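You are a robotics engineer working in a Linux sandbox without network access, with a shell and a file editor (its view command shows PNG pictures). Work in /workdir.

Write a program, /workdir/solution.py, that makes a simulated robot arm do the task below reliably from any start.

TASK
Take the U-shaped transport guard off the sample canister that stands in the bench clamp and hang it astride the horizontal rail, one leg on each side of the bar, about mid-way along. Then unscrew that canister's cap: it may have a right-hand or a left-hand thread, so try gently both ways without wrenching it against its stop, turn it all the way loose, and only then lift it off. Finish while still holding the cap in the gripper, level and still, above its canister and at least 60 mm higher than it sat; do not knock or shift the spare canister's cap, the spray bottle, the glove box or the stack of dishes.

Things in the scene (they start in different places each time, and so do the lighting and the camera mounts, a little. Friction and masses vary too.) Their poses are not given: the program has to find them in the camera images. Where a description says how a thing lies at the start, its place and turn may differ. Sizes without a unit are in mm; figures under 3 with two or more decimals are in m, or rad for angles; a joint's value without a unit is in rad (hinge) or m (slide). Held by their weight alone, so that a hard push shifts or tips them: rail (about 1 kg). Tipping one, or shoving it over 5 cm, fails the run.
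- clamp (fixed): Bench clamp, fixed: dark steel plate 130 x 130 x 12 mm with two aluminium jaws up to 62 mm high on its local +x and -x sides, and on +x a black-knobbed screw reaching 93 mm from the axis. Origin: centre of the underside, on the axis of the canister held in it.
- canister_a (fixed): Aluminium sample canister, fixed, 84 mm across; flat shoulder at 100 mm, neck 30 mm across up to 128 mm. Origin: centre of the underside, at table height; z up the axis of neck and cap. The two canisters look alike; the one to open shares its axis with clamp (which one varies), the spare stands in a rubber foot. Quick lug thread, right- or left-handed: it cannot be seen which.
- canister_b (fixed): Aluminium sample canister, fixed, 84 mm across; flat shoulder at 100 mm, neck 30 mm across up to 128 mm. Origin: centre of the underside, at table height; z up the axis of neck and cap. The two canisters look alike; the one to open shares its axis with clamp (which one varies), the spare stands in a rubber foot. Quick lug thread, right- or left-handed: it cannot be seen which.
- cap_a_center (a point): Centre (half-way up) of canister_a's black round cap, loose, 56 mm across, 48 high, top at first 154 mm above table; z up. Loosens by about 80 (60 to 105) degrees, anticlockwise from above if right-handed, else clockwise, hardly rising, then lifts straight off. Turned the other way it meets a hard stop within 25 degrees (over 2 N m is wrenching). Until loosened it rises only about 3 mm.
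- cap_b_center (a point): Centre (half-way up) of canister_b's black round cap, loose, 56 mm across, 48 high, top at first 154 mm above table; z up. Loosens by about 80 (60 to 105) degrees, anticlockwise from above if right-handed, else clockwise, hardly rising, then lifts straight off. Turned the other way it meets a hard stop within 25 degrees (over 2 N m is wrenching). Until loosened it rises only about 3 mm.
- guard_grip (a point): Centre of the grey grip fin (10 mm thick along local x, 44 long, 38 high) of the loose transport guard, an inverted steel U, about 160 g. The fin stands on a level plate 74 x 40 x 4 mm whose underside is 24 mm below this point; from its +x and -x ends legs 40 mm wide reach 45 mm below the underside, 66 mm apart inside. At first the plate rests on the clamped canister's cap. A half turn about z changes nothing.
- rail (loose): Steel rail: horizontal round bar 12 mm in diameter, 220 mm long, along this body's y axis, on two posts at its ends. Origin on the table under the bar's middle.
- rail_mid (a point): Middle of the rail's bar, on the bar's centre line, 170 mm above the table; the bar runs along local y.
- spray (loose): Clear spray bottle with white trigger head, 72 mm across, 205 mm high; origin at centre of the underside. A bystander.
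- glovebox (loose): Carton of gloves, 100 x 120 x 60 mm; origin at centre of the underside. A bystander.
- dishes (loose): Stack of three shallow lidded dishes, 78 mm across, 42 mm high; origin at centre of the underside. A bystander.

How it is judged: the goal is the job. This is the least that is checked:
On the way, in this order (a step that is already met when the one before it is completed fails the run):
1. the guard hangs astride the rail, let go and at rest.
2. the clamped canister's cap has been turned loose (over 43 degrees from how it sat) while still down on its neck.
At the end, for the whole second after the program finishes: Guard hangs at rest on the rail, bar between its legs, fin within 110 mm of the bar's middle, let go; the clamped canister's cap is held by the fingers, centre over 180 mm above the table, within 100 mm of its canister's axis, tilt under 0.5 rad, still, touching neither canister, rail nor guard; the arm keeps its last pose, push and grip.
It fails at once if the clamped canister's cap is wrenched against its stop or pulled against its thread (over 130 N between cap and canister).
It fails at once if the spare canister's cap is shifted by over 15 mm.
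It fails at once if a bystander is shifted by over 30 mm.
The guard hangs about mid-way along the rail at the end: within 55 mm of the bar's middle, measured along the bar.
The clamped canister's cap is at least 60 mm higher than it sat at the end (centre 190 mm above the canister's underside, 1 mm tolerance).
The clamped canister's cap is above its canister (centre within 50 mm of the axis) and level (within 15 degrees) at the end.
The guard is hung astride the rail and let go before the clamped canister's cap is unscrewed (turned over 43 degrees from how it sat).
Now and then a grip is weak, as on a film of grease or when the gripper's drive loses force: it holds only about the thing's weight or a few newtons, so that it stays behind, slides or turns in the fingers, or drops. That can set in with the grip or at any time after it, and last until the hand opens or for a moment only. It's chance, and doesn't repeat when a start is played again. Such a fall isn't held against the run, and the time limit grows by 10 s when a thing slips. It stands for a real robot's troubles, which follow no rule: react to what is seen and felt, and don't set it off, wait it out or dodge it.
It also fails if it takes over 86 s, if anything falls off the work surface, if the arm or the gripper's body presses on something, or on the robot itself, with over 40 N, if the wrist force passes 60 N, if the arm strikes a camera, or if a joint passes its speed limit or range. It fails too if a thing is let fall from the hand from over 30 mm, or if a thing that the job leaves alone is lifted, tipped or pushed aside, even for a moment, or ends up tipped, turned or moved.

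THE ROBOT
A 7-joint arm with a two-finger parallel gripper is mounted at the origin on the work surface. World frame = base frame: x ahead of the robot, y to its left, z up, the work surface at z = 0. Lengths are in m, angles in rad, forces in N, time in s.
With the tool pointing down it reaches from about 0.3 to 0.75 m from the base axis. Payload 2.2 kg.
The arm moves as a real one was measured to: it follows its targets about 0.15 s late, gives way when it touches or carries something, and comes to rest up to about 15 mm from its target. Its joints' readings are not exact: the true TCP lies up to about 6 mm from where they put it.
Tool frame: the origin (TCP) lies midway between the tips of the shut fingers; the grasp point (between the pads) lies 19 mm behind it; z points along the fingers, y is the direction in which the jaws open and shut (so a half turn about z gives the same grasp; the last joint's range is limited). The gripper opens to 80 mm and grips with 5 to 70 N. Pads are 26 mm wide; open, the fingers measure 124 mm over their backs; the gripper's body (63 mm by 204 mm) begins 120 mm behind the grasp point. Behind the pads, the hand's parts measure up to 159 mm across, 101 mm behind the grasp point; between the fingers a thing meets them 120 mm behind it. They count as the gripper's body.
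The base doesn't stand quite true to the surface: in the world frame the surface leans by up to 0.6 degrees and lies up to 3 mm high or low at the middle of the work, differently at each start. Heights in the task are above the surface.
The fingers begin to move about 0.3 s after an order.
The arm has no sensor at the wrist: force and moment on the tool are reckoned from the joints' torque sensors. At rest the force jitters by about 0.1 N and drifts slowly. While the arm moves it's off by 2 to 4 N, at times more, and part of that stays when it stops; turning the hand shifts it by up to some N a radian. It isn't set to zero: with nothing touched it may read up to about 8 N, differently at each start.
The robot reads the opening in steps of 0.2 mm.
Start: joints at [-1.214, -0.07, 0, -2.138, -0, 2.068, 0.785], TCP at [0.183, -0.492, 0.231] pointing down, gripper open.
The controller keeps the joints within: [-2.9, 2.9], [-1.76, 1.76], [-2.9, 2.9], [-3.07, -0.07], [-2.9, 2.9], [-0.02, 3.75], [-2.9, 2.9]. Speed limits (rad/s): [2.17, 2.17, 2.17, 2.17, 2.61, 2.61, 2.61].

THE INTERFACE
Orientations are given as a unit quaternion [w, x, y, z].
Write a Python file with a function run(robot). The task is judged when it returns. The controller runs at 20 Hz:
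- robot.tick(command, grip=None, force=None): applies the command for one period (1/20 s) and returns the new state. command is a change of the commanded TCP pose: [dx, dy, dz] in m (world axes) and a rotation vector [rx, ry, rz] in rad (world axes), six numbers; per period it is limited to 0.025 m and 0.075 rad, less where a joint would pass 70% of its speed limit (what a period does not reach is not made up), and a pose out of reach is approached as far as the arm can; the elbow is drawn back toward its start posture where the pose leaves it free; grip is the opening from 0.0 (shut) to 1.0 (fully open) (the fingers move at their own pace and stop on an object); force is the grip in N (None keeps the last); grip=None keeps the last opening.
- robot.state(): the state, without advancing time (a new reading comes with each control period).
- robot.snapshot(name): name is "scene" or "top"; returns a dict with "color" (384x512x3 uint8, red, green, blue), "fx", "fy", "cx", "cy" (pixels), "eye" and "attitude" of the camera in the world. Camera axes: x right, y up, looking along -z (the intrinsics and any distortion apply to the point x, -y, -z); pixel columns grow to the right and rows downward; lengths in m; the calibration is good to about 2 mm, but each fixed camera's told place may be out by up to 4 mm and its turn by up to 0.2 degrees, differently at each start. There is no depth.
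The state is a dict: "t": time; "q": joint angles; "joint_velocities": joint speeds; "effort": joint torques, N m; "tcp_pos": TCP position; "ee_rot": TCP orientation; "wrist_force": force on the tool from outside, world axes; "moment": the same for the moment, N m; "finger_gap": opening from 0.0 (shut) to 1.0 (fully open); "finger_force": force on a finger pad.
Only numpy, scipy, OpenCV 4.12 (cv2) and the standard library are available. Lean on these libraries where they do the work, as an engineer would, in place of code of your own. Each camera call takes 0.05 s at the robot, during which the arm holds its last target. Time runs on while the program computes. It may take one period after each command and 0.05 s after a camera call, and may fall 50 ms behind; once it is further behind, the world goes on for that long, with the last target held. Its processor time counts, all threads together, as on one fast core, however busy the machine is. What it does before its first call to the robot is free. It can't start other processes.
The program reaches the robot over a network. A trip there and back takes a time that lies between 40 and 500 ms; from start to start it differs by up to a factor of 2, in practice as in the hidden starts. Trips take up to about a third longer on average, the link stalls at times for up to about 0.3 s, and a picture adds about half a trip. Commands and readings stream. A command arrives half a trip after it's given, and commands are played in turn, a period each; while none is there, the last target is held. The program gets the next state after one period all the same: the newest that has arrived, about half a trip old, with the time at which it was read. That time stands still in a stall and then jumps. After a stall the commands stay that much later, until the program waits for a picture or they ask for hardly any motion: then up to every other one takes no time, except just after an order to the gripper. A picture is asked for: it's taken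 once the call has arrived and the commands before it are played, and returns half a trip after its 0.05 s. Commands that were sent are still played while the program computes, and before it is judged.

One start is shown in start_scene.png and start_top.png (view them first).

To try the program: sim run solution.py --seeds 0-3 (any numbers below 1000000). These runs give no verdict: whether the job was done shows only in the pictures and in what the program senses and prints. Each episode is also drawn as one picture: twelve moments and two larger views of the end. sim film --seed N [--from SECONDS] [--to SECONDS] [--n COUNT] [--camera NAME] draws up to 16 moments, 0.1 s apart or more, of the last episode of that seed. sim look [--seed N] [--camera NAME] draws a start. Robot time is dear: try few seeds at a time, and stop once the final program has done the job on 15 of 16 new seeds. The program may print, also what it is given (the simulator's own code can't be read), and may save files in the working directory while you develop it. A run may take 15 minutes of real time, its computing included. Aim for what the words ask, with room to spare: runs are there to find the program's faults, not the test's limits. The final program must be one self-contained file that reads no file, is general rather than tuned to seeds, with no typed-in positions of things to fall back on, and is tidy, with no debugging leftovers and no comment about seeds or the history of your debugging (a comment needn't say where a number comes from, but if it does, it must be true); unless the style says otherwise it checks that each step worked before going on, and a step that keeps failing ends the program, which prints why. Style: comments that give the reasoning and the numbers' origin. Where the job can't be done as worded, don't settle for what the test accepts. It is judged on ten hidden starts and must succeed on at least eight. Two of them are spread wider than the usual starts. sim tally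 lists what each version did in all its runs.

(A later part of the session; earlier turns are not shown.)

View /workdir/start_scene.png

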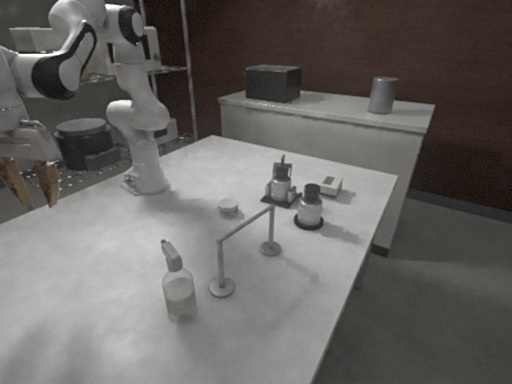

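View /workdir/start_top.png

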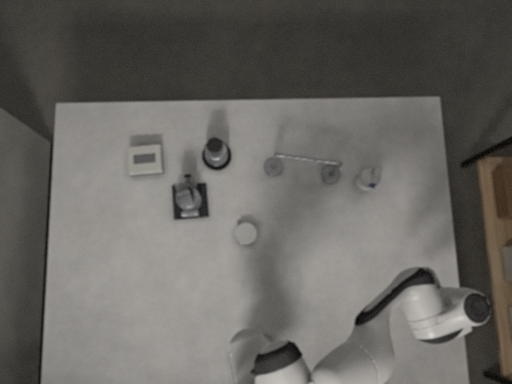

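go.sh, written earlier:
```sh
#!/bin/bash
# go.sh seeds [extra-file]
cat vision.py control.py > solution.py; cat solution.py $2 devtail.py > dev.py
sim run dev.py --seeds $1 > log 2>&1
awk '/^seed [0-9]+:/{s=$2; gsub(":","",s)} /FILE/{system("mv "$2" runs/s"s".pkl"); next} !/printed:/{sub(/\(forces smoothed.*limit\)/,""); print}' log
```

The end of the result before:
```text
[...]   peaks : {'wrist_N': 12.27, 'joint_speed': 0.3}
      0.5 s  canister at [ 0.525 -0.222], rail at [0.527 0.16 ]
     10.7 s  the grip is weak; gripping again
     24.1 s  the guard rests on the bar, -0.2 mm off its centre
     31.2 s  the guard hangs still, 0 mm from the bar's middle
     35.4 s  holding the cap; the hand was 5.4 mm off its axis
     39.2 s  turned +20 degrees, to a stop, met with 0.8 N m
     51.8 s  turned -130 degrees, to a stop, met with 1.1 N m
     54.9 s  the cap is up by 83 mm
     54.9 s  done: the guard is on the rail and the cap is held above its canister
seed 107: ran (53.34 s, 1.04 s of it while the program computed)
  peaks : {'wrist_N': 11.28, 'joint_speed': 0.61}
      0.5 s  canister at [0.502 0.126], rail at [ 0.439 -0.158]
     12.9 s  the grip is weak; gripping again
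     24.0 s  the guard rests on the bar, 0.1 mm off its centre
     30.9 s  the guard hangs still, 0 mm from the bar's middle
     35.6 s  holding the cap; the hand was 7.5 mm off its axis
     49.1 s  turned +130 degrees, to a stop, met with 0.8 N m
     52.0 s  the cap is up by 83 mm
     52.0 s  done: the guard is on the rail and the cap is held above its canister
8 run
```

```bash
cd /workdir && cat solution.py | sed -n 480,1200p
```

```bash
cd /workdir && sed -n 1,480p solution.py; cat go.sh devtail.py t12.py tl.py
```

```text

    Friction leaves the arm some 10 mm off its target, to a side that depends on how it came.
    So a trim is integrated from the measured error and added to what is sent.
    """
    GAIN = 2.0      # 1/s; stable with a wide margin at the loop's delay of about 0.3 s

    def __init__(self, robot):
        self.robot = robot
        self.state = robot.state()
        self.steady = 1             # periods since the link last stalled
        self.goal, self.yaw, self.pitch = self.position.copy(), bearing(self.rotation.apply([1, 0, 0])), 0.0
        self.trim, self.twist = np.zeros(3), np.zeros(3)
        self.sent = self.position.copy(), self.rotation
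        self.held_width = self.held_force = 0.0

    @property
    def fresh(self):
        """False while the link stalls and the state is an old one."""
        return self.steady > 0

    @property
    def position(self):
        return np.asarray(self.state["tcp_pos"])

    @property
    def rotation(self):
        return Rot.from_quat(self.state["ee_rot"], scalar_first=True)

    @property
    def yaw_lag(self):
        """How far the measured yaw is behind the one sent."""
        return (self.sent[1] * self.rotation.inv()).as_rotvec()[2]

    @property
    def gap(self):
        return self.state["finger_gap"] * FULL_OPENING

    @property
    def support(self):
        """The upward force on the tool. It has an offset, so only its changes mean anything."""
        return self.state["wrist_force"][2]

    def is_empty(self):
        """The pads give 2 to 3 mm under the grip; any more and the thing is gone."""
        return self.gap < self.held_width - 0.006

    def is_loose(self):
        return self.is_empty() or self.state["finger_force"] < 0.7 * self.held_force

    def step(self, servo=None, **grip):
        """One period. `servo` is a matrix that picks the directions in which to trim."""
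        rotation = tool_rotation(self.yaw, self.pitch)
        if servo is not None and self.fresh:
            error = np.clip(servo @ (self.goal - self.position), -0.01, 0.01)
            turn = (rotation * self.rotation.inv()).as_rotvec()
            # The limits keep the trim from building up a hard push against something.
            self.trim = np.clip(self.trim + self.GAIN * PERIOD * error, -0.025, 0.025)
            self.twist = np.clip(self.twist + self.GAIN * PERIOD * turn, -0.06, 0.06)
        position, rotation = self.goal + self.trim, Rot.from_rotvec(self.twist) * rotation
        command = np.concatenate([position - self.sent[0], (rotation * self.sent[1].inv()).as_rotvec()])
        self.sent = position, rotation
        before = self.state["t"]
        self.state = self.robot.tick(command, **grip)
        self.steady = self.steady + 1 if self.state["t"] > before else 0

    def wait(self, seconds, until=lambda: False, servo=None):
        end = self.state["t"] + seconds
        while self.state["t"] < end and not until():
            self.step(servo)

    def come_to_rest(self, seconds=0.3):
        """Waits that long, and longer if the joints still move or a stall has held up commands."""
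        self.wait(seconds)
        self.wait(1.5, lambda: self.steady * PERIOD >= seconds and np.abs(self.state["joint_velocities"]).max() < 0.02)

    def settle(self, tolerance, axes=np.eye(3)):
        """Trims until the hand is within `tolerance` of its goal along the given axes."""
        self.wait(0.3)
        self.wait(1.5, lambda: np.linalg.norm(axes @ (self.goal - self.position)) < tolerance, axes)

    def stay_here(self):
        """Takes the measured position for the goal, without changing what is sent."""
        self.trim += self.goal - self.position
        self.goal = self.position.copy()

    def halt(self):
        """Stops a vertical move where the hand is, rather than at the target that runs ahead of it."""
        self.goal[2] = self.position[2]
        self.come_to_rest()
        self.trim[2] += self.goal[2] - self.position[2]
        self.goal[2] = self.position[2]

    def move(self, goal, yaw=None, pitch=None, speed=0.35, servo=None, abort=lambda: False):
        """A smooth straight move, at under 1.1 rad/s and about 1 m/s^2. False if aborted."""
        start = np.array([*self.goal, self.yaw, self.pitch])
        change = np.array([*goal, self.yaw if yaw is None else yaw, self.pitch if pitch is None else pitch]) - start
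        distance, angle = np.linalg.norm(change[:3]), np.linalg.norm(change[3:])
        seconds = max(np.pi / 2 * distance / speed, np.pi / 2 * angle / 1.1, 2.2 * np.sqrt(distance), 0.1)
        for phase in np.linspace(0, np.pi, int(np.ceil(seconds / PERIOD)) + 1)[1:]:
            pose = start + change * (1 - np.cos(phase)) / 2
            self.goal, self.yaw, self.pitch = pose[:3], pose[3], pose[4]
            self.step(servo)
            if abort():
                return False
        return True

    def rise(self, speed, **how):
        return self.move([*self.goal[:2], TRAVEL_HEIGHT], speed=speed, servo=LEVEL, **how)

    def travel(self, goal, yaw, pitch=0.0, **how):
        """Up, across above everything, and down."""
        if self.goal[2] < TRAVEL_HEIGHT - 0.001:
            self.rise(0.3)
        return self.move([*goal[:2], TRAVEL_HEIGHT], yaw, pitch, **how) and self.move(goal, **how)

    def descend(self, floor, slow_below=-np.inf, abort=lambda: False):
        """Lowers the hand until something bears it (True) or it is at `floor` (False).

        The arm gives about 1 mm per N, so at 18 mm/s the delay adds only some 4 N.
        """
        heights, forces = [self.position[2]], [self.support]
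        while self.goal[2] > floor and not abort():
            if self.fresh:
                speed = np.clip(0.018 + 2.5 * (self.goal[2] - slow_below), 0.018, 0.05)
                self.goal = self.goal - speed * PERIOD * UP
            self.step(LEVEL)
            if not self.fresh:
                continue
            heights.append(self.position[2])
            forces.append(self.support)
            # The reading wanders by 2 to 4 N, so it is compared with that a little higher
            # up, and a small rise counts only if the hand has stopped as well.
            free = [force for height, force in zip(heights, forces) if height > heights[-1] + 0.0015]
            push = forces[-1] - np.median(free[-10:] or forces[0])
            if push > 10 or (push > 4 and len(heights) > 3 and heights[-4] - heights[-1] < 0.0015):
                self.goal = self.goal + 0.005 * UP      # takes off most of the push
                self.wait(0.25)
                self.stay_here()
                return True
        return False

    def set_opening(self, opening, force=None):
        """Orders the fingers and waits until they have stopped."""
        start = self.gap
        self.step(grip=min(opening / FULL_OPENING, 1.0), force=force)
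        if abs(opening - start) > 0.002:        # they start 0.3 s late, or later after a stall
            self.wait(1.2, lambda: abs(self.gap - start) > 0.001)
        for _ in range(15):
            gap = self.gap
            self.wait(0.12)
            if abs(self.gap - gap) < 0.0005:
                break

    def grasp(self, width, force):
        """Closes on a thing of known width. A grip that feels weak is taken afresh."""
        self.held_width, self.held_force = width, force
        for _ in range(4):
            self.set_opening(0.0, force)
            if self.is_empty() or self.gap > width + 0.006:
                return False
            if not self.is_loose():
                return True
            self.report("the grip is weak; gripping again")
            self.set_opening(width + 0.020)
        return False

    def look(self, camera="scene", frames=1):
        shots = [self.robot.snapshot(camera) for _ in range(frames)]
        self.state = self.robot.state()
        return View(shots)

    def look_both(self, frames=1):
        return [self.look(camera, frames) for camera in ("scene", "top")]

    def hand_shift(self):
        """How far from the joints' readings the scene camera sees the empty fingers."""
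        self.come_to_rest()
        view = self.look()
        _, shift = view.match([finger_shape(self.state)], 5, view.with_colour())
        return view.displacement(self.position, shift)

    def held_shift(self, origin, drawing_at):
        """The same for a held thing that should be at `origin`, but may have slid down."""
        view = self.look()
        channels = view.with_colour()
        far, near = view.far_to_near(finger_shape(self.state))
        places = [origin - slide * UP for slide in np.arange(-0.006, 0.034, 0.003)]
        fits = [view.match([[far], *drawing_at(spot), [near]], 6, channels) for spot in places]
        best = np.argmax([score for score, _ in fits])
        return view.displacement(origin, view.project(places[best]) + fits[best][1] - view.project(origin))

    def report(self, text):
        print(f"{self.state['t']:5.1f} s  {text}")


# ================================================================================ the job

GUARD_FORCE = 40.0
FIN_CLEARANCE = 0.034       # 17 mm on each side of the fin, yet both tips land on the plate
RIGHTING_LEAN = np.pi / 4
# A light grip is a safety clutch: with a friction of 1 the pads would slip at
# 2 * 20 N * 28 mm = 1.1 N m, well under the 2 N m that count as wrenching.
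CAP_FORCE = 20.0
CAP_GRIP_DEPTH = 0.034      # puts the pads on the cap and leaves the tips 20 mm over the shoulder
CAP_LIFT = 0.085            # 60 mm are asked for
TURN_SPEED = 0.27           # rad/s
# The tight stop is within 25 degrees and the cap is loose after 60 at the least.
TIGHT_STOP_WITHIN = np.radians(45)

NO_ROOM = "the fallen guard lies where the hand cannot get at it without knocking something"

# How the guard sits in the hand: its pose in the tool's frame, and the tool's yaw against
# the rail and its pitch when the guard is upright and astride.
Hold = namedtuple("Hold", "origin rotation yaw pitch")


def lying_grasp(origin, fin, lean, yaw=None):
    """The tool's pose on a lying guard whose fin points along the bearing `fin`."""
    position = origin + about_z(fin).apply([0.023, 0, -0.005])      # just past the fin's middle
    if yaw is None:
        yaw = easiest_yaw(position, fin)
    return position, yaw, -lean * np.sign(np.cos(yaw - fin))


class Job:
    def __init__(self, robot):
        self.arm = arm = Arm(robot)
        self.home = arm.goal.copy(), arm.yaw
        for _ in range(3):
            self.first_views = arm.look_both(frames=2)
            self.canister, self.clamp_yaw = find_canister(self.first_views)
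            self.rail = find_rail(self.first_views)
            if max(self.canister.disagreement(), self.rail.disagreement()) < 0.035:
                break
        else:
            raise GiveUp("the two cameras do not agree on where the clamp and the rail are")
        self.table = 0.0        # the table's height as the arm reads it; set by touch
        self.cap_top = self.cap_yaw = self.cap_shift = self.cap_tone = None     # measured once the cap is bare
        arm.report(f"canister at {self.canister.position[:2].round(3)}, rail at {self.rail.position[:2].round(3)}")

    # ---------------------------------------------------------------------------- guard

    def move_guard(self):
        """Ends with the guard seen hanging still on the rail, and the hand above the cap."""
        guard, rest = self.canister, UPRIGHT
        for _ in range(4):
            hold = self.take_upright_guard(guard) if rest is UPRIGHT else self.take_lying_guard(guard, rest)
            if hold and self.hang_guard(hold):
                self.go_to_cap()
                if self.guard_hangs(self.arm.look_both(), placed=True):
                    return
            self.arm.report("the guard is neither in the hand nor on the rail; looking for it")
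            lost_at = self.arm.position
            views = self.look_from_home()
            if self.guard_hangs(views, placed=False):     # it may have dropped right onto the bar
                self.go_to_cap()
                return
            guard, rest = self.find_lost_guard(views, lost_at)
        raise GiveUp("the guard could not be hung in four tries")

    def take_upright_guard(self, guard):
        """Sets the fingertips down on the plate, which fixes the height, and grips the fin."""
        arm = self.arm
        tips = PLATE_THICKNESS + TIP_OVERHANG
        arm.step(grip=(FIN_THICKNESS + FIN_CLEARANCE) / FULL_OPENING)
        arm.travel(guard.position + 0.070 * UP, easiest_yaw(guard.position, guard.yaw + np.pi / 2))
        target = guard.locate(arm.hand_shift()) + tips * UP
        arm.move(target + 0.055 * UP)
        arm.settle(0.004, LEVEL)
        if not arm.descend(target[2] - 0.030, target[2] + 0.006) or arm.position[2] > target[2] + 0.018:
            return None
        self.table = arm.position[2] - tips - guard.height
        if not self.lift_guard(FIN_THICKNESS):
            return None
        return Hold(tips * UP, tool_rotation(np.pi / 2).inv(), np.pi / 2, 0.0)

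    def take_lying_guard(self, guard, rest):
        """Grips the level fin with the tool leaning 45 degrees; leaning as far the other way rights it.

        Where there is no room to lean, the guard is first taken from above to a clear place.
        """
        arm = self.arm
        opening = rest.width + FIN_CLEARANCE
        fin = bearing((about_z(guard.yaw) * rest.rotation).apply(UP))
        for lean in (RIGHTING_LEAN, 0.0, 0.25, -0.2, 0.5):
            position, yaw, pitch = lying_grasp(guard.position, fin, lean)
            if self.hand_fits(position, yaw, pitch, opening):
                break
        else:
            raise GiveUp(NO_ROOM)
        arm.step(grip=opening / FULL_OPENING)
        arm.travel(position + 0.060 * UP, yaw, pitch)
        origin = guard.locate(arm.hand_shift(), rest.height + self.table)
        position = position + origin - guard.position
        arm.move(position + 0.045 * UP)
        if not self.grip_lying_guard(position, rest):
            return None
        if lean != RIGHTING_LEAN:
            origin, turn = self.clear_place(origin, fin, yaw, opening)
            fin, yaw = fin + turn, yaw + turn
            position, _, _ = lying_grasp(origin, fin, lean)
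            if not arm.travel(position + 0.025 * UP, yaw, pitch, abort=arm.is_empty):
                return None
            arm.descend(position[2] - 0.020, position[2] + 0.005, arm.is_empty)
            arm.set_opening(opening)
            # The open fingers lean over about the fin without leaving it.
            position, _, pitch = lying_grasp(origin, fin, RIGHTING_LEAN, yaw)
            arm.move(position + 0.008 * UP, yaw, pitch)
            if not self.grip_lying_guard(position, rest):
                return None
        fin_at_rest = bearing(rest.rotation.apply(UP))
        to_tool = tool_rotation(yaw, pitch).inv()
        return Hold(to_tool.apply(origin - position), to_tool * about_z(fin - fin_at_rest) * rest.rotation,
< truncated lines 314-372 >
... False
            # Gently until the legs are clear, as they may rub on the cap.
            if arm.move(arm.goal + 0.055 * UP, speed=0.06, servo=LEVEL, abort=slipping):
                arm.rise(0.25)
                return not arm.is_empty()
            arm.report("the guard is slipping; taking it again")
            arm.halt()
            if arm.is_empty():      # the shut tips are on the fin's top edge, or just above it
                arm.move([*arm.goal[:2], start + 0.050], servo=LEVEL)
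            else:
                arm.descend(start - 0.005, start + 0.030, arm.is_empty)
            arm.set_opening(width + FIN_CLEARANCE)
            arm.descend(start - 0.005, start + 0.006)
            if arm.position[2] > start + 0.012:
                return False
        return False

    def hang_guard(self, hold):
        """Lowers the guard until its plate bears on the bar, centred, and lets go."""
        arm, rail = self.arm, self.rail

        def awkwardness(yaw):
            reach = np.hypot(*wrist_position(rail.position, yaw, hold.pitch)[:2])
            joint = abs(last_joint(rail.position, yaw, hold.pitch))
            return joint + 10 * abs(reach - 0.5) + 100 * (joint > 2.5)

        yaw = min(rail.yaw + hold.yaw + np.pi * np.arange(-2, 3), key=awkwardness)
        # From the bar's centre line to the TCP, once the guard hangs.
        offset = BAR_RADIUS * UP - tool_rotation(yaw, hold.pitch).apply(hold.origin)
        above = [*(rail.position + offset)[:2], TRAVEL_HEIGHT]
        if not arm.travel(above, yaw, hold.pitch, speed=0.28, abort=arm.is_empty):
            return False
        arm.come_to_rest()
        shift = arm.held_shift(arm.position + arm.rotation.apply(hold.origin),
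                               lambda origin: guard_drawing(origin, arm.rotation * hold.rotation))
        # The guard may have slid in the fingers, so until it touches the height is not trusted.
        target = rail.locate(shift, BAR_HEIGHT + self.table, 0.005) + offset
        arm.move(target + 0.065 * UP)       # the legs are still 20 mm over the bar
        arm.settle(0.004, LEVEL)
        for _ in range(3):
            borne = arm.descend(target[2] - 0.030, target[2] + 0.008, arm.is_empty)
            if arm.is_empty():
                return False
            if not borne or arm.position[2] > target[2] + 0.035:
                raise GiveUp("the guard's plate does not come down on the bar")
            target = rail.locate(shift, arm.position[2] - offset[2], 0.001) + offset
            miss = (target - arm.position) @ about_z(rail.yaw).apply([1, 0, 0])
            arm.report(f"the guard rests on the bar, {1000 * miss:.1f} mm off its centre")
            if abs(miss) < 0.004:           # any more and it would hang badly askew
                break
            arm.move(arm.goal + 0.018 * UP)
            arm.move(target + 0.018 * UP)
            arm.settle(0.002, LEVEL)
        else:
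            raise GiveUp("the guard could not be centred on the bar")
        arm.set_opening(arm.held_width + FIN_CLEARANCE)
        arm.rise(0.15)
        return True

    def guard_hangs(self, views, placed):
        """Whether the guard is seen astride the rail; if so, waits until it is at rest."""
        arm, rail = self.arm, self.rail
        evidence, along = find_hanging_guard([now.since(then) for now, then in zip(views, self.first_views)], rail)
        # In trials a hanging guard scored over 70, a bare rail under 30, and a guard that
        # had fallen and caught by one leg 46.
        if evidence < (35 if placed else 60):
            return False
        if not placed and abs(along) > 0.045:
            raise GiveUp("the guard has fallen astride the rail far from its middle")
        rotation = about_z(rail.yaw)
        drawing = guard_drawing(rail.seen[0] + rotation.apply([0, along, BAR_RADIUS]), rotation)
        earlier = views[0]
        for _ in range(20):
            now = arm.look()
            if now.since(earlier).evidence(drawing, 2) < 5:     # noise alone gives under 1
                arm.report(f"the guard hangs still, {1000 * abs(along):.0f} mm from the bar's middle")
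                return True
            earlier = now
            arm.wait(0.15)
        raise GiveUp("the guard does not come to rest on the rail")

    def look_from_home(self):
        """At its start pose the arm hides nothing and casts the shadows of the first pictures."""
        self.arm.set_opening(self.arm.held_width + FIN_CLEARANCE)
        self.arm.travel(*self.home, speed=0.45)
        self.arm.come_to_rest()
        return self.arm.look_both(frames=2)

    def find_lost_guard(self, views, lost_at):
        """The guard, back on the cap or on the table, and how it rests."""
        if np.linalg.norm(LEVEL @ (lost_at - self.canister.position)) < 0.12:
            guard = find_guard_on_cap(views, self.canister.position, self.clamp_yaw)
            if guard:
                return guard, UPRIGHT
        fallen = find_fallen_guard(views, self.first_views)
        if fallen is None:
            raise GiveUp("the guard has fallen and is not to be seen lying on the table")
        guard, rest = fallen
        if rest is ON_FIN:
            raise GiveUp("the guard has fallen upside down, and one grasp cannot right it")
        opening = rest.width + FIN_CLEARANCE
        if rest is UPRIGHT and not self.hand_fits(guard.position, guard.yaw + np.pi / 2, 0.0, opening):
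            raise GiveUp(NO_ROOM)
        self.rail = find_rail(views)        # the falling guard may have nudged it
        self.arm.report(f"the guard lies on the table at {guard.position[:2].round(3)}")
        return guard, rest

    # ---------------------------------------------------------------------------- cap

    def go_to_cap(self):
        """Brings the open hand above the cap, and measures it there."""
        arm, canister = self.arm, self.canister
        # The scene camera is least sure along its line of sight. Jaws that close along that
        # line centre themselves, so they are turned to it as far as is possible while the
        # last joint keeps 140 degrees of travel either way.
        yaw = easiest_yaw(canister.position, bearing(canister.rays[0][1]) + np.pi / 2)
        joint = last_joint(canister.position, yaw)
        self.cap_yaw = yaw + joint - np.clip(joint, -0.25, 0.25)
        arm.step(grip=1.0)
        arm.travel([*canister.position[:2], CAP_TOP + self.table + 0.050], self.cap_yaw)
        self.cap_shift = arm.hand_shift()
        self.cap_top = canister.locate(self.cap_shift, CAP_TOP + self.table, 0.002)

    def take_cap(self):
        """Comes down round the cap and grips it. If a tip lands on it, tries a little to each side."""
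        arm = self.arm
        jaws = tool_rotation(arm.yaw).apply([0, 1, 0])
        for aside in (0.0, 0.008, -0.008):
            arm.move(self.cap_top + aside * jaws + 0.020 * UP)
            arm.settle(0.003, LEVEL)
            if not arm.descend(self.cap_top[2] - CAP_GRIP_DEPTH):
                arm.settle(0.002)
                return self.grip_cap()
            arm.move(arm.goal + 0.020 * UP)
        raise GiveUp("the fingers keep landing on top of the cap")

    def grip_cap(self):
        arm = self.arm
        before = arm.position
        if not arm.grasp(2 * CAP_RADIUS, CAP_FORCE):
            raise GiveUp("no firm grip on the cap")
        # Closing has pulled the hand onto the cap's axis; the target follows, to ease the side load.
        pulled = LEVEL @ (arm.position - before)
        arm.goal = arm.goal + pulled
        arm.wait(0.3)
        arm.report(f"holding the cap; the hand was {1000 * np.linalg.norm(pulled):.1f} mm off its axis")

    def regrip_cap(self):
        """Lets go, winds the wrist back to its middle and grips again."""
        self.arm.set_opening(FULL_OPENING)
        self.arm.move(self.arm.goal, self.cap_yaw)
        self.arm.settle(0.002)
        self.grip_cap()

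    def turn_cap(self, direction):
        """Turns the cap (+1 is anticlockwise). Returns the angle, and whether a stop ended it.

        The torque reading wanders by up to 0.5 N m, about as much as a gentle push on a stop.
        So the turn goes in stages, and each halt also measures how far the hand stays behind
        its target: that lag has little noise, and grows by 0.03 rad for each N m.
        """
        arm = self.arm

        def angle():
            return -direction * arm.state["q"][6]

        def torque():
            return -direction * arm.state["moment"][2]

        def cannot_go_on():
            return angle() > 2.72 or arm.is_loose()     # the joint's range ends at 2.9

        def free_torque():
            return np.median(torques[-30:-5] or torques[0])

        def turn_stage(length):
            """Ends early if the torque rises or the joint slows, as both do at a stop."""
            end = direction * arm.yaw + length
            while direction * arm.yaw < end and not cannot_go_on():
                if arm.fresh:           # never run ahead of a stalled link
                    arm.yaw += direction * TURN_SPEED * PERIOD
                arm.step()
                if arm.fresh:
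                    torques.append(torque())
                up_to_speed = min(arm.steady, len(torques)) > 12
                slowed = up_to_speed and -direction * arm.state["joint_velocities"][6] < 0.85 * TURN_SPEED
                if slowed or torque() - free_torque() > 0.35:
                    break
            arm.yaw -= direction * 0.025        # the target runs some 0.07 rad ahead of the joint

        start = angle()
        free_lag = None                 # that of friction alone, from the first, short stage
        for _ in range(20):
            torques = [torque()]
            turn_stage(0.11 if free_lag is None else 0.9)
            failed = cannot_go_on()
            arm.come_to_rest(0.55)
            lag, rise = direction * arm.yaw_lag, torque() - free_torque()
            load = 0.7 * rise if free_lag is None else 0.6 * (lag - free_lag) / 0.03 + 0.4 * rise
            stopped = load > 0.42       # N m; in trials under 0.3 when free and over 0.5 at a stop
            if stopped or failed:
                break
            # It may creep a little, but a stop that is only just touched must not pass for friction.
            free_lag = lag if free_lag is None else min(lag, free_lag + 0.004)
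        turned = angle() - start
        if stopped:
            arm.move(arm.goal, arm.yaw - direction * 0.19)      # unloads the stop and leaves it by some 5 degrees
            arm.come_to_rest()
        ending = f"to a stop, met with {load:.1f} N m" if stopped else "but the grip is slipping"
        arm.report(f"turned {direction * np.degrees(turned):+.0f} degrees, {ending}")
        return turned, stopped

    def lift_cap(self):
        """Returns "off" if the cap is held high enough, else "fast" or "slipped"."""
        arm = self.arm
        arm.stay_here()
        seat, rest = arm.goal.copy(), arm.support

        def is_fast():
            return rest - arm.support > 16      # N; a loose cap takes about half of that

        def trouble():
            # Once the cap is nearly off its 22 mm of neck, going back is no safer than going on.
            return is_fast() or (arm.is_loose() and arm.position[2] < seat[2] + 0.015)

        if not (arm.move(seat + 0.035 * UP, speed=0.035, servo=LEVEL, abort=trouble)
                and arm.move(seat + CAP_LIFT * UP, speed=0.10, servo=LEVEL, abort=trouble)):
            if is_fast():
                arm.move(seat)
                return "fast"
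            arm.halt()
            return "slipped"
        arm.come_to_rest()
        lift = arm.position[2] - seat[2]
        shift = arm.held_shift(arm.position + (self.cap_top[2] - seat[2]) * UP, lambda top: [place(CAP, top)])
        # A slide shows foreshortened, as the camera looks down.
        slide = (self.cap_shift - shift)[2] / (1 - self.canister.rays[0][1][2] ** 2)
        arm.step()
        arm.report(f"the cap is up by {1000 * (lift - slide):.0f} mm")
        return "off" if lift - slide > 0.065 and not arm.is_loose() else "slipped"

    def retake_cap(self, seat):
        """Sets a slipping cap back on its neck, or sees that it is there, and grips it again."""
        arm = self.arm
        arm.report("the cap has slipped; taking it again")
        self.cap_top[:2] = seat[:2]
        if not arm.is_empty():
            arm.settle(0.002)
            arm.descend(seat[2], seat[2] + 0.045, arm.is_empty)
        dropped = arm.is_empty()
        arm.set_opening(FULL_OPENING)
        if not dropped and not arm.descend(seat[2]):
            arm.settle(0.002)
            return self.grip_cap()
        arm.move(self.cap_top + 0.050 * UP, speed=0.15, servo=LEVEL)
        arm.come_to_rest()
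        # With the black cap gone that place was lighter by 0.35 or more in trials.
        if self.tone_at_cap() > self.cap_tone + 0.22:
            raise GiveUp("the cap has fallen off its canister")
        self.take_cap()

    def tone_at_cap(self):
        """The brightness where the scene camera would see the seated cap, above the neck."""
        scene = self.arm.look()
        toward = about_z(bearing(-self.canister.rays[0][1]))
        patch = np.array([toward.apply([(CAP_RADIUS, y, -z) for y in np.linspace(-0.02, 0.02, 9)])
                          for z in np.linspace(0.004, 0.020, 5)])
        return np.median(scene.sample(scene.tone, self.canister.seen[0] + patch))

    def open_canister(self):
        """Turns the cap to the stop at the loose end of its thread, and lifts it off."""
        arm = self.arm
        self.cap_tone = self.tone_at_cap()
        self.take_cap()
        direction, travel, loose = 1, 0.0, False
        for _ in range(10):
            if not loose:
                turned, stopped = self.turn_cap(direction)
                travel += turned
                if not stopped:
                    self.regrip_cap()
                    continue
                if travel < TIGHT_STOP_WITHIN:
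                    direction, travel = -direction, 0.0
                    continue
            seat = arm.position
            outcome = self.lift_cap()
            if outcome == "off":
                return
            loose = outcome == "slipped"
            if loose:
                self.retake_cap(seat)
            else:
                # Slipping fingers can make the tight stop look far away. With the count
                # cleared, meeting that stop again reverses the direction.
                arm.report("the cap is still fast")
                travel = 0.0
        raise GiveUp("the cap did not come off in ten tries")


def run(robot):
    try:
        job = Job(robot)
        job.move_guard()
        job.open_canister()
        job.arm.report("done: the guard is on the rail and the cap is held above its canister")
    except GiveUp as reason:
        print(f"Giving up: {reason}.")
```

```text
"""Hangs the transport guard on the rail, then unscrews and lifts the clamped canister's cap.

Things are found by fitting drawings of their shapes to both cameras' pictures. Cameras and
arm disagree by up to a centimetre, so before each fine move the scene camera also measures
the hand (or what it holds), and heights are taken by touch. The thread's hand is found by
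feeling for the cap's stops. Units: m, rad, N, s.
"""
import copy
from collections import namedtuple
from functools import cached_property

import cv2
import numpy as np
from scipy.spatial.transform import Rotation as Rot

cv2.setNumThreads(1)

# From the task description.
CAP_RADIUS, CAP_HEIGHT, CAP_TOP = 0.028, 0.048, 0.154
BAR_RADIUS, BAR_HALF, BAR_HEIGHT = 0.006, 0.110, 0.170
FIN_THICKNESS, FIN_LENGTH, FIN_HEIGHT = 0.010, 0.044, 0.038
FIN_CENTRE = 0.024                  # above the underside of the guard's plate
LEG_LENGTH, PLATE_THICKNESS = 0.045, 0.004
FULL_OPENING, PERIOD = 0.080, 0.05
TALLEST_THING = 0.220               # the fin of the guard once it hangs; the bottle is 205 mm

# Not given by the task; read off the camera pictures, as were the clamp's jaws below.
FOOT_RADIUS, FOOT_HEIGHT, POST_RADIUS = 0.035, 0.008, 0.007
FINGER_SECTIONS = [(0.0, 0.023, 0.006), (0.080, 0.021, 0.038)]     # behind the tip, width, thickness
# Estimated from trials: the fingers make contact about this far ahead of their visible tips.
TIP_OVERHANG = 0.0025

UP = np.array([0.0, 0.0, 1.0])
LEVEL = np.diag([1.0, 1.0, 0.0])


class GiveUp(Exception):
    """A step has failed in a way that the program cannot put right."""


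def about_z(angle):
    return Rot.from_rotvec(angle * UP)


def about_y(angle):
    return Rot.from_rotvec([0.0, angle, 0.0])


def bearing(vector):
    return np.arctan2(vector[1], vector[0])


# ================================================================================ shapes
# A facet is an array of corners and stands for a patch of about even brightness. A solid is
# a list of facets, a shape a list of convex solids, and a drawing a list of shapes, of
# which the later ones hide the earlier ones.

CUBE = np.array([(x, y, z) for x in (-1, 1) for y in (-1, 1) for z in (-1, 1)])


def block(corners):
    """A six-sided solid from its eight corners, listed in the order of CUBE."""
    return [np.asarray(corners)[CUBE[:, axis] == side] for axis in range(3) for side in (-1, 1)]


def box(centre, size):
    return block(centre + CUBE * np.asarray(size) / 2)


def ring(centre, radius, axis=2):
    angles = np.linspace(0, 2 * np.pi, 24, endpoint=False)
    points = np.column_stack([np.cos(angles), np.sin(angles), 0 * angles]) * radius
    return np.roll(points, axis - 2, axis=1) + centre


def rod(start, end, radius, axis=2):
    """A thin cylinder, seen as one patch."""
    return [np.vstack([ring(start, radius, axis), ring(end, radius, axis)])]


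def drum(bottom, top, radius, y=0.0):
    """An upright cylinder: its side and its two ends."""
    ends = [ring((0, y, bottom), radius), ring((0, y, top), radius)]
    return [np.vstack(ends)] + ends


def place(shape, position, rotation=Rot.identity()):
    matrix = rotation.as_matrix()
    return [[facet @ matrix.T + position for facet in solid] for solid in shape]


CLAMP_PLATE = [box((0, 0, 0.006), (0.130, 0.130, 0.012))]
CLAMP_JAWS = [box((x, 0, 0.037), (0.014, 0.060, 0.050)) for x in (-0.049, 0.049)]
CANISTER = [drum(0.012, 0.100, 0.042)]
# The cap's origin is the middle of its top, the guard's the middle of its plate's underside.
CAP = [drum(-CAP_HEIGHT, 0.0, CAP_RADIUS)]
GUARD = [box((0.035, 0, -LEG_LENGTH / 2), (0.004, 0.040, LEG_LENGTH)),
         box((-0.035, 0, -LEG_LENGTH / 2), (0.004, 0.040, LEG_LENGTH)),
         box((0, 0, PLATE_THICKNESS / 2), (0.074, 0.040, PLATE_THICKNESS)),
         box((0, 0, FIN_CENTRE), (FIN_THICKNESS, FIN_LENGTH, FIN_HEIGHT))]
# The rail's origin is the middle of the bar.
RAIL = [[drum(-BAR_HEIGHT, FOOT_HEIGHT - BAR_HEIGHT, FOOT_RADIUS, y) for y in (-BAR_HALF, BAR_HALF)],
        [rod((0, y, FOOT_HEIGHT - BAR_HEIGHT), (0, y, 0), POST_RADIUS) for y in (-BAR_HALF, BAR_HALF)],
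        [rod((0, -BAR_HALF - 0.003, 0), (0, BAR_HALF + 0.003, 0), BAR_RADIUS, axis=1)]]

# The ways the guard can rest on the table: its turn and the height of its origin, which
# follow from its sizes, and the width of the fin between level jaws.
Rest = namedtuple("Rest", "rotation height width")
UPRIGHT = Rest(Rot.identity(), LEG_LENGTH, FIN_THICKNESS)
ON_SIDE = Rest(Rot.from_rotvec([np.pi / 2, 0, 0]), 0.021, FIN_THICKNESS)
ON_LEG = Rest(about_y(np.pi / 2), 0.037, FIN_LENGTH)
ON_FIN = Rest(about_y(np.radians(129)), 0.031, FIN_LENGTH)


def rail_drawing(middle, yaw):
    return [place(shape, middle, about_z(yaw)) for shape in RAIL]


def clamp_drawing(cap_top, yaw):
    return [place(shape, cap_top - CAP_TOP * UP, about_z(yaw)) for shape in (CLAMP_PLATE, CLAMP_JAWS + CANISTER)]


def guard_drawing(origin, rotation, between_legs=()):
    """The guard seen from above its plate."""
    guard = place(GUARD, origin, rotation)
    return [guard[:2] + list(between_legs), guard[2:3], guard[3:]]


def finger_shape(state):
    """The last 80 mm of the two wedge-shaped fingers, where the joints' readings put them."""
    half_gap = state["finger_gap"] * FULL_OPENING / 2
    fingers = [block([(x * width / 2, side * (half_gap + y * thickness), -back)
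                      for back, width, thickness in FINGER_SECTIONS for x in (-1, 1) for y in (0, 1)])
               for side in (-1, 1)]
    return place(fingers, state["tcp_pos"], Rot.from_quat(state["ee_rot"], scalar_first=True))


# ================================================================================ seeing

# The part of the table that the arm can reach, in 4 mm cells.
CELL = 0.004
GRID = np.stack(np.meshgrid(np.arange(0.20, 0.84, CELL), np.arange(-0.56, 0.56, CELL), [0.0],
                            indexing="ij"), axis=-1)[:, :, 0]


def band_pass(image, blur):
    """Keeps edges; drops the slow shading of the table and its soft shadows."""
    return cv2.GaussianBlur(image, (0, 0), blur) - cv2.GaussianBlur(image, (9, 9), np.hypot(blur, 1.2))


class View:
    """One camera's picture, with its geometry."""
    SUBPIXELS = 4

    def __init__(self, shots):
        shot = shots[0]
        self.eye = np.asarray(shot["eye"], float)
        self.axes = Rot.from_quat(shot["attitude"], scalar_first=True).as_matrix() @ np.diag([1.0, -1, -1])
        self.focal = np.array([shot["fx"], shot["fy"]])
        self.centre = np.array([shot["cx"], shot["cy"]])
        self.colour = np.mean([s["color"] for s in shots], axis=0, dtype=np.float32)
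        grey = self.colour.mean(axis=2)
        # Glints on the metal are clipped and bold edges are compressed, so that the
        # many faint edges of a thing count for more than one strong edge beside it.
        table = np.median(self.on_plane(grey, 0.0))
        self.tone = np.log(np.minimum(grey / table, 1.25) + 0.25)
        self.edges = np.arcsinh(band_pass(self.tone, 0.5) / 0.02)

    def since(self, earlier, share=1.0):
        """The same view with only those edges that have come or gone since an earlier one."""
        change = copy.copy(self)
        change.edges = self.edges - share * earlier.edges
        return change

    def with_colour(self):
        """Grey edges plus those in the colour of the brown fingers, for `match`."""
        brown = (self.colour[..., 0] - self.colour[..., 2]) / (self.colour.sum(axis=2) + 30)
        return [self.edges, np.arcsinh(band_pass(brown, 0.5) / 0.004)]

    def project(self, points):
        local = (np.asarray(points) - self.eye) @ self.axes
        return local[..., :2] / local[..., 2:] * self.focal + self.centre

    def ray(self, pixel):
        ray = self.axes @ np.append((pixel - self.centre) / self.focal, 1.0)
        return ray / np.linalg.norm(ray)

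    def at_height(self, pixel, z):
        ray = self.ray(pixel)
        return self.eye + ray * (z - self.eye[2]) / ray[2]

    def displacement(self, point, shift):
        """The step square to the line of sight that moves a point's image by `shift` pixels."""
        return self.eye + self.ray(self.project(point) + shift) * np.linalg.norm(point - self.eye) - point

    def sample(self, image, points):
        """The image's values where a 2-D array of world points falls on it."""
        pixels = self.project(points).astype(np.float32)
        return cv2.remap(image, pixels, None, cv2.INTER_LINEAR, borderMode=cv2.BORDER_REPLICATE)

    def on_plane(self, image, z):
        return self.sample(image, GRID + z * UP)

    def far_to_near(self, shape):
        return sorted(shape, key=lambda solid: -np.linalg.norm(np.vstack(solid).mean(axis=0) - self.eye))

    def render(self, drawing):
        """How much of each pixel each facet covers, in a window around the drawing."""
        outlines = []
        for shape in drawing:
            for solid in self.far_to_near(shape):
                inside = np.vstack(solid).mean(axis=0)
                for facet in solid:
                    middle = facet.mean(axis=0)
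                    if (middle - inside) @ (self.eye - middle) > -1e-9:     # it faces the camera
                        outlines.append(self.project(facet))
        corners = np.vstack(outlines)
        origin = np.floor(corners.min(axis=0)).astype(int) - 5
        width, height = np.ceil(corners.max(axis=0)).astype(int) + 6 - origin
        n, count = self.SUBPIXELS, len(outlines)
        labels = np.zeros((height * n, width * n), np.uint8)
        for label, outline in enumerate(outlines, 1):
            fine = np.round(((outline - origin + 0.5) * n - 0.5) * 16).astype(np.int32)
            cv2.fillConvexPoly(labels, cv2.convexHull(fine), label, shift=4)
        rows, cols = np.nonzero(labels)
        cells = ((rows // n) * width + cols // n) * count + labels[rows, cols] - 1
        cover = np.bincount(cells, minlength=height * width * count).reshape(height, width, count)
        return cover.astype(np.float32) / n ** 2, origin

    def match(self, drawing, reach, channels=None):
        """Slides a drawing up to `reach` pixels over the picture; returns (score, shift).

        The metal mirrors its surroundings, so no facet's brightness is assumed: the score
        is the edge energy explained when each facet takes the brightness that fits best.
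        """
        cover, origin = self.render(drawing)
        basis = band_pass(cover, 0.9).reshape(cover.shape)
        rows, cols = np.nonzero(np.abs(basis).max(axis=2) > 0.02)
        basis = basis[rows, cols]
        gram = basis.T @ basis + 0.05 * np.eye(basis.shape[1])      # the ridge keeps slivers quiet
        basis = (basis @ np.linalg.inv(np.linalg.cholesky(gram)).T).astype(np.float32)
        steps = np.arange(-reach - 1, reach + 2)
        width = self.edges.shape[1]
        pixels = (rows + origin[1]) * width + cols + origin[0]
        shifted = (steps[:, None] * width + steps).reshape(-1, 1) + pixels
        fit = np.hstack([edges.take(shifted, mode="clip") @ basis for edges in channels or [self.edges]])
        fit = fit.reshape(len(steps), len(steps), -1)
        row, col = np.unravel_index((fit[1:-1, 1:-1] ** 2).sum(axis=2).argmax(), (2 * reach + 1,) * 2)
        # The correlations are smooth, so they can be interpolated to an eighth of a pixel.
        near = np.mgrid[-6:7, -6:7].astype(np.float32) / 8
        rows, cols = near[0] + int(row) + 1, near[1] + int(col) + 1
        score = sum(cv2.remap(fit[..., k], cols, rows, cv2.INTER_CUBIC, borderMode=cv2.BORDER_REPLICATE) ** 2
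                    for k in range(fit.shape[2]))
        best = np.unravel_index(score.argmax(), score.shape)
        return float(score[best]), np.array([cols[best], rows[best]]) + steps[0]

    def evidence(self, drawing, reach):
        """The match's score per length of outline, so that it does not depend on distance."""
        outline = band_pass(self.render(drawing)[0].sum(axis=2), 0.9)
        return self.match(drawing, reach)[0] / float((outline ** 2).sum())

    @cached_property
    def clutter(self):
        """Edges, filled in, less the 2 pixels by which the band-pass spreads them."""
        filled = cv2.morphologyEx((abs(self.edges) > 0.7).astype(np.uint8), cv2.MORPH_CLOSE, np.ones((11, 11)))
        return cv2.erode(filled, cv2.getStructuringElement(cv2.MORPH_CROSS, (3, 3)), iterations=2)

    def shows_something(self, points):
        """Which points fall on a thing, or a sharp shadow, rather than on the bare table."""
        return self.sample(self.clutter, points[None])[0] > 0


class Sighting:
    """A point of known height, with a yaw, as the scene camera and the top camera see it."""

    def __init__(self, views, pixels, height, yaw):
        self.rays = [(view.eye, view.ray(pixel)) for view, pixel in zip(views, pixels)]
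        self.seen = [view.at_height(pixel, height) for view, pixel in zip(views, pixels)]
        self.height, self.yaw = height, yaw
        self.position = self.locate()

    def locate(self, hand_shift=None, height=None, height_error=0.003):
        """Least-squares position in the arm's coordinates.

        With the cameras' and the arm's stated errors a ray is good to some 4 mm. Once it is
        known how far off the scene camera sees the hand, that ray is good to about 1 mm.
        """
        rows = [UP / height_error]
        values = [(self.height if height is None else height) / height_error]
        corrections = [(0.0, 0.004) if hand_shift is None else (hand_shift, 0.001), (0.0, 0.0045)]
        for (eye, ray), (shift, error) in zip(self.rays, corrections):
            across = (np.eye(3) - np.outer(ray, ray)) / error
            rows += list(across)
            values += list(across @ (eye - shift))
        return np.linalg.lstsq(np.array(rows), np.array(values), rcond=None)[0]

    def disagreement(self):
        """How far apart the two cameras put the point; under 20 mm for right fits in trials."""
        return np.linalg.norm(self.seen[0] - self.seen[1])


def fit_pose(views, drawing_at, origin, yaws, reach):
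    """Returns (score, yaw, the origin's pixel in each view) of the best drawing_at(origin, yaw).

    Each view slides on its own, since each camera has its own mounting error.
    """
    def matches(yaw):
        return [view.match(drawing_at(origin, yaw), reach) for view in views]

    scores = np.array([sum(score for score, _ in matches(yaw)) for yaw in yaws])
    best = scores.argmax()
    yaw = yaws[best]
    if 0 < best < len(yaws) - 1:        # the top of the parabola through the best three
        before, peak, after = scores[best - 1:best + 2]
        yaw += (yaws[1] - yaws[0]) * (after - before) / (2 * (2 * peak - before - after) + 1e-9)
    return scores[best], yaw, [view.project(origin) + shift for view, (_, shift) in zip(views, matches(yaw))]


def grid_peak(maps):
    """The index of the map that holds the highest value, where on GRID that is, and the value."""
    maps = np.array(maps)
    index, row, col = np.unravel_index(maps.argmax(), maps.shape)
    return index, GRID[row, col], maps[index, row, col]


def spot_clamp(top):
    """The clamp's plate is the one dark 130 mm square; the spare's foot is round and smaller."""
    plane = top.on_plane(top.tone, 0.012)
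    x, y = np.mgrid[-28:29, -28:29] * CELL
    yaws = np.radians(np.arange(-45, 45, 9))
    maps = []
    for yaw in yaws:
        square = np.maximum(abs(x * np.cos(yaw) + y * np.sin(yaw)), abs(y * np.cos(yaw) - x * np.sin(yaw)))
        corners = (square < 0.063) & (np.hypot(x, y) > 0.060)
        around = (square > 0.068) & (square < 0.080)
        kernel = around / around.sum() - corners / corners.sum()
        maps.append(cv2.filter2D(plane, -1, kernel.astype(np.float32), borderType=cv2.BORDER_REPLICATE))
    index, spot, _ = grid_peak(maps)
    return spot, yaws[index]


def spot_rail(scene, top):
    """Looks for a thin line at the bar's height in both views, with a post and a foot at each end.

    Only the direction of edges is used: the steel may be lighter or darker than the table.
    """
    def edges_across(view, z):
        plane = view.on_plane(cv2.GaussianBlur(view.tone, (0, 0), 0.6), z)
        gradient = np.array([cv2.Sobel(plane, -1, 0, 1), cv2.Sobel(plane, -1, 1, 0)]) / 8
        gx, gy = gradient / (np.hypot(*gradient) + 0.01)
        return lambda a: abs(gx * np.cos(a) + gy * np.sin(a)) - abs(gy * np.cos(a) - gx * np.sin(a))

    def moved(image, offset):
        matrix = np.array([[1, 0, -offset[1] / CELL], [0, 1, -offset[0] / CELL]])
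        return cv2.warpAffine(image, matrix, image.shape[::-1])

    def tolerant(image):
        return np.maximum(cv2.dilate(image, np.ones((3, 3))), 0.01)     # the cameras differ by a cell or so

    rim = edges_across(top, FOOT_HEIGHT)
    foot = np.mean([moved(rim(bearing(point)), point) for point in ring(0.0, FOOT_RADIUS)], axis=0)
    dx, dy = abs(cv2.Sobel(scene.tone, -1, 1, 0) / 8), abs(cv2.Sobel(scene.tone, -1, 0, 1) / 8)
    upright = cv2.blur((dx - dy) / (np.hypot(dx, dy) + 0.02), (5, 1))
    post = np.mean([scene.on_plane(upright, z) for z in np.arange(0.02, 0.165, 0.015)], axis=0)
    end = np.sqrt(tolerant(foot) * tolerant(post))

    bars = [edges_across(view, BAR_HEIGHT) for view in (scene, top)]
    yaws = np.radians(np.arange(-90, 90, 4))
    maps = []
    for yaw in yaws:
        half = about_z(yaw).apply([0, BAR_HALF, 0])
        bar = cv2.blur(bars[0](yaw) + bars[1](yaw), (5, 5)) / 2
        along = np.mean([moved(bar, share * half) for share in np.linspace(-0.8, 0.8, 9)], axis=0)
        maps.append(moved(end, half) + moved(end, -half) + along)
    index, spot, _ = grid_peak(maps)
    return spot, yaws[index]


def find_canister(views):
    """The top of the clamped canister's cap, with the yaw of the guard on it, and the clamp's yaw."""
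    top = views[1]
    spot, yaw = spot_clamp(top)
    # The square plate leaves open on which two sides the jaws stand.
    _, clamp_yaw, (pixel,) = max(
        (fit_pose([top], clamp_drawing, spot + CAP_TOP * UP, yaw + turn + np.radians([-8, -4, 0, 4, 8]), 3)
         for turn in (0, np.pi / 2)), key=lambda fit: fit[0])
    _, yaw, pixels = fit_guard_on_cap(views, top.at_height(pixel, CAP_TOP), clamp_yaw, 0.0)
    return Sighting(views, pixels, CAP_TOP, yaw), clamp_yaw


def fit_guard_on_cap(views, cap_top, clamp_yaw, slid):
    """The legs keep the guard centred across the cap, but it may have `slid` along its fin."""
    def drawing_at(origin, yaw):
        guard = origin + about_z(yaw).apply([0, slid, 0])
        return clamp_drawing(origin, clamp_yaw) + guard_drawing(guard, about_z(yaw), place(CAP, origin))

    return fit_pose(views, drawing_at, cap_top, np.radians(np.arange(-96, 97, 8)), 5)


def find_guard_on_cap(views, cap_top, clamp_yaw):
    """The guard, if it explains the pictures better than the bare cap does; else None."""
    (score, yaw, pixels), slid = max(((fit_guard_on_cap(views, cap_top, clamp_yaw, slid), slid)
                                      for slid in np.linspace(-0.024, 0.024, 7)), key=lambda fit: fit[0][0])
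    bare = sum(view.match(clamp_drawing(cap_top, clamp_yaw) + [place(CAP, cap_top)], 5)[0] for view in views)
    if score < 1.1 * bare:      # the ratio was over 1.2 with the guard and under 1 without, in trials
        return None
    offset = about_z(yaw).apply([0, slid, 0])
    return Sighting(views, [view.project(view.at_height(pixel, CAP_TOP) + offset)
                            for view, pixel in zip(views, pixels)], CAP_TOP, yaw)


def find_rail(views):
    spot, yaw = spot_rail(*views)
    _, yaw, pixels = fit_pose(views, rail_drawing, spot + BAR_HEIGHT * UP, yaw + np.radians(np.arange(-6, 7, 2)), 6)
    return Sighting(views, pixels, BAR_HEIGHT, yaw)


def find_hanging_guard(changes, rail):
    """The scene camera's evidence that a guard has appeared astride the bar, and where along it."""
    def evidence(along, tilt):
        rotation = about_z(rail.yaw) * about_y(tilt)
        offset = rotation.apply([0, along, BAR_RADIUS])
        return np.array([view.evidence(guard_drawing(middle + offset, rotation), 2)
                         for view, middle in zip(changes, rail.seen)])

    along = max(np.arange(-0.09, 0.091, 0.01), key=lambda along: np.prod(evidence(along, 0.0) + 10))
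    scene, _ = max((evidence(along, tilt) for tilt in np.radians(np.arange(-40, 41, 10))), key=sum)
    return scene, along


def find_fallen_guard(views, earlier):
    """The guard on the table and how it rests; None if no pose fits both views."""
    strength = [cv2.blur(np.maximum(now.on_plane(abs(now.since(then).edges), 0.025) - 0.3, 0), (17, 17))
                for now, then in zip(views, earlier)]
    change = strength[0] * strength[1] * (GRID[..., 0] > 0.28)      # nearer, the arm itself shows
    # It may have pushed something on its way, so a second strong change is tried as well.
    _, first, peak = grid_peak([change])
    _, second, lesser = grid_peak([change * (np.linalg.norm(GRID - first, axis=2) > 0.07)])
    # Taking the old edges off in full would print those now hidden onto the guard.
    views = [now.since(then, share=0.5) for now, then in zip(views, earlier)]
    found = []
    for spot in [first, second] if lesser > 0.5 * peak else [first]:
        for rest in (UPRIGHT, ON_SIDE, ON_LEG, ON_FIN):
            score, yaw, pixels = fit_pose(views, lambda at, yaw: [place(GUARD, at, about_z(yaw) * rest.rotation)],
                                          spot + rest.height * UP, np.radians(np.arange(-189, 190, 9)), 10)
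            guard = Sighting(views, pixels, rest.height, yaw)
            if guard.disagreement() < 0.020:
                found.append((score, guard, rest))
    return max(found, key=lambda fit: fit[0])[1:] if found else None


# ================================================================================ moving

# A carried guard reaches up to 70 mm below the TCP; the rail is 176 mm high.
TRAVEL_HEIGHT = 0.280
WRIST_LENGTH = 0.32         # from the TCP back to the wrist's joints, roughly


def tool_rotation(yaw, pitch=0.0):
    """The tool pointing down, with level jaws, leaned by `pitch` about the jaws' axis."""
    return about_z(yaw) * Rot.from_rotvec([np.pi, 0, 0]) * about_y(pitch)


def wrist_position(position, yaw, pitch):
    return position - WRIST_LENGTH * tool_rotation(yaw, pitch).apply(UP)


def last_joint(position, yaw, pitch=0.0):
    """The last joint's angle, roughly; it is pi/4 at the start, where yaw equals bearing."""
    return np.pi / 4 + bearing(wrist_position(position, yaw, pitch)) - yaw


def easiest_yaw(position, yaw):
    """Of yaws a half turn apart, the one that keeps the last joint nearest its middle."""
    return yaw + np.pi * np.round(last_joint(position, yaw) / np.pi)


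class Arm:
    """Steers the measured pose to a goal (position, yaw, pitch).

#!/bin/bash
# go.sh seeds [extra-file]
cat solution.py $2 devtail.py > dev.py
sim run dev.py --seeds $1 > log 2>&1
awk '/^seed [0-9]+:/{s=$2; gsub(":","",s)} /FILE/{system("mv "$2" runs/s"s".pkl"); next} !/printed:/{sub(/\(forces smoothed.*limit\)/,""); print}' log

import pickle as _pk
_run=run
class _Spy:
    def __init__(s,r): s.r=r; s.L=[]; s.S=[]; s.c=np.zeros(6); s.last=r.state()
    def state(s): return s.r.state()
    def tick(s,c,**k):
        s.c=s.c+c; s.last=s.r.tick(c,**k); s.L.append(dict(s.last,c=s.c)); return s.last
    def snapshot(s,n):
        d=s.r.snapshot(n); s.S.append((n,d,s.last)); return d
def run(robot):
    spy=_Spy(robot)
    try: _run(spy)
    finally:
        fn='runs/%d.pkl'%int(abs(spy.S[0][1]['eye'][0]*1e6)); print('FILE',fn); _pk.dump((spy.L,spy.S),open(fn,'wb'))
import pickle,sys,numpy as np,cv2
from scipy.spatial.transform import Rotation as Rot
rows=[]
for sd in sys.argv[1:]:
    L,S=pickle.load(open(f'runs/s{sd}.pkl','rb')); L=[l for l in L if .6<l['finger_gap']<.72 and l['finger_force']>3]; im=np.full((400,1800,3),255,np.uint8); t0=L[0]['t'];T=L[-1]['t']-t0
    for k in range(-3,4): cv2.line(im,(0,200-k*60),(1800,200-k*60),(200,200,200))
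    for k in range(0,int(T)+1): cv2.line(im,(int(k/T*1800),0),(int(k/T*1800),400),(220,220,220))
    lag=lambda l:l['c'][5]+l['q'][6]
    for f,c in((lambda l:(lag(l)-lag(L[0]))/.03,(0,0,255)),(lambda l:-(l['moment'][2]-L[0]['moment'][2])*2,(255,0,0)),(lambda l:-l['joint_velocities'][6]*5,(0,160,0)),(lambda l:(l['q'][0]+l['q'][2]-L[0]['q'][0]-L[0]['q'][2])/.03,(0,0,0)),(lambda l:(l['q'][4]-L[0]['q'][4])/.03,(200,0,200))):
        cv2.polylines(im,[np.int32([((l['t']-t0)/T*1800,200-60*f(l)) for l in L])],False,c)
    cv2.putText(im,sd,(5,20),0,.7,0); rows.append(im)
cv2.imwrite('b.png',np.vstack(rows))
import pickle,sys,numpy as np
L,S=pickle.load(open(f'runs/s{sys.argv[1]}.pkl','rb')); a,b,st=map(float,sys.argv[2:5]); p0=L[0]['tcp_pos']
f=lambda v,fm:' '.join(fm%x for x in v)
for l in [l for l in L if a<=l['t']<=b][::int(st)]:
    print('%5.2f'%l['t'],f(l['tcp_pos']*1e3,'%6.1f'),'|',f((p0+l['c'][:3]-l['tcp_pos'])*1e3,'%5.1f'),'| c %.1f q7 %.1f e %.2f|'%(np.degrees(l['c'][5]),np.degrees(l['q'][6]),l['effort'][6]),f(l['wrist_force'],'%5.1f'),'| %.1f %.1f'%(l['finger_gap']*80,l['finger_force']))
```

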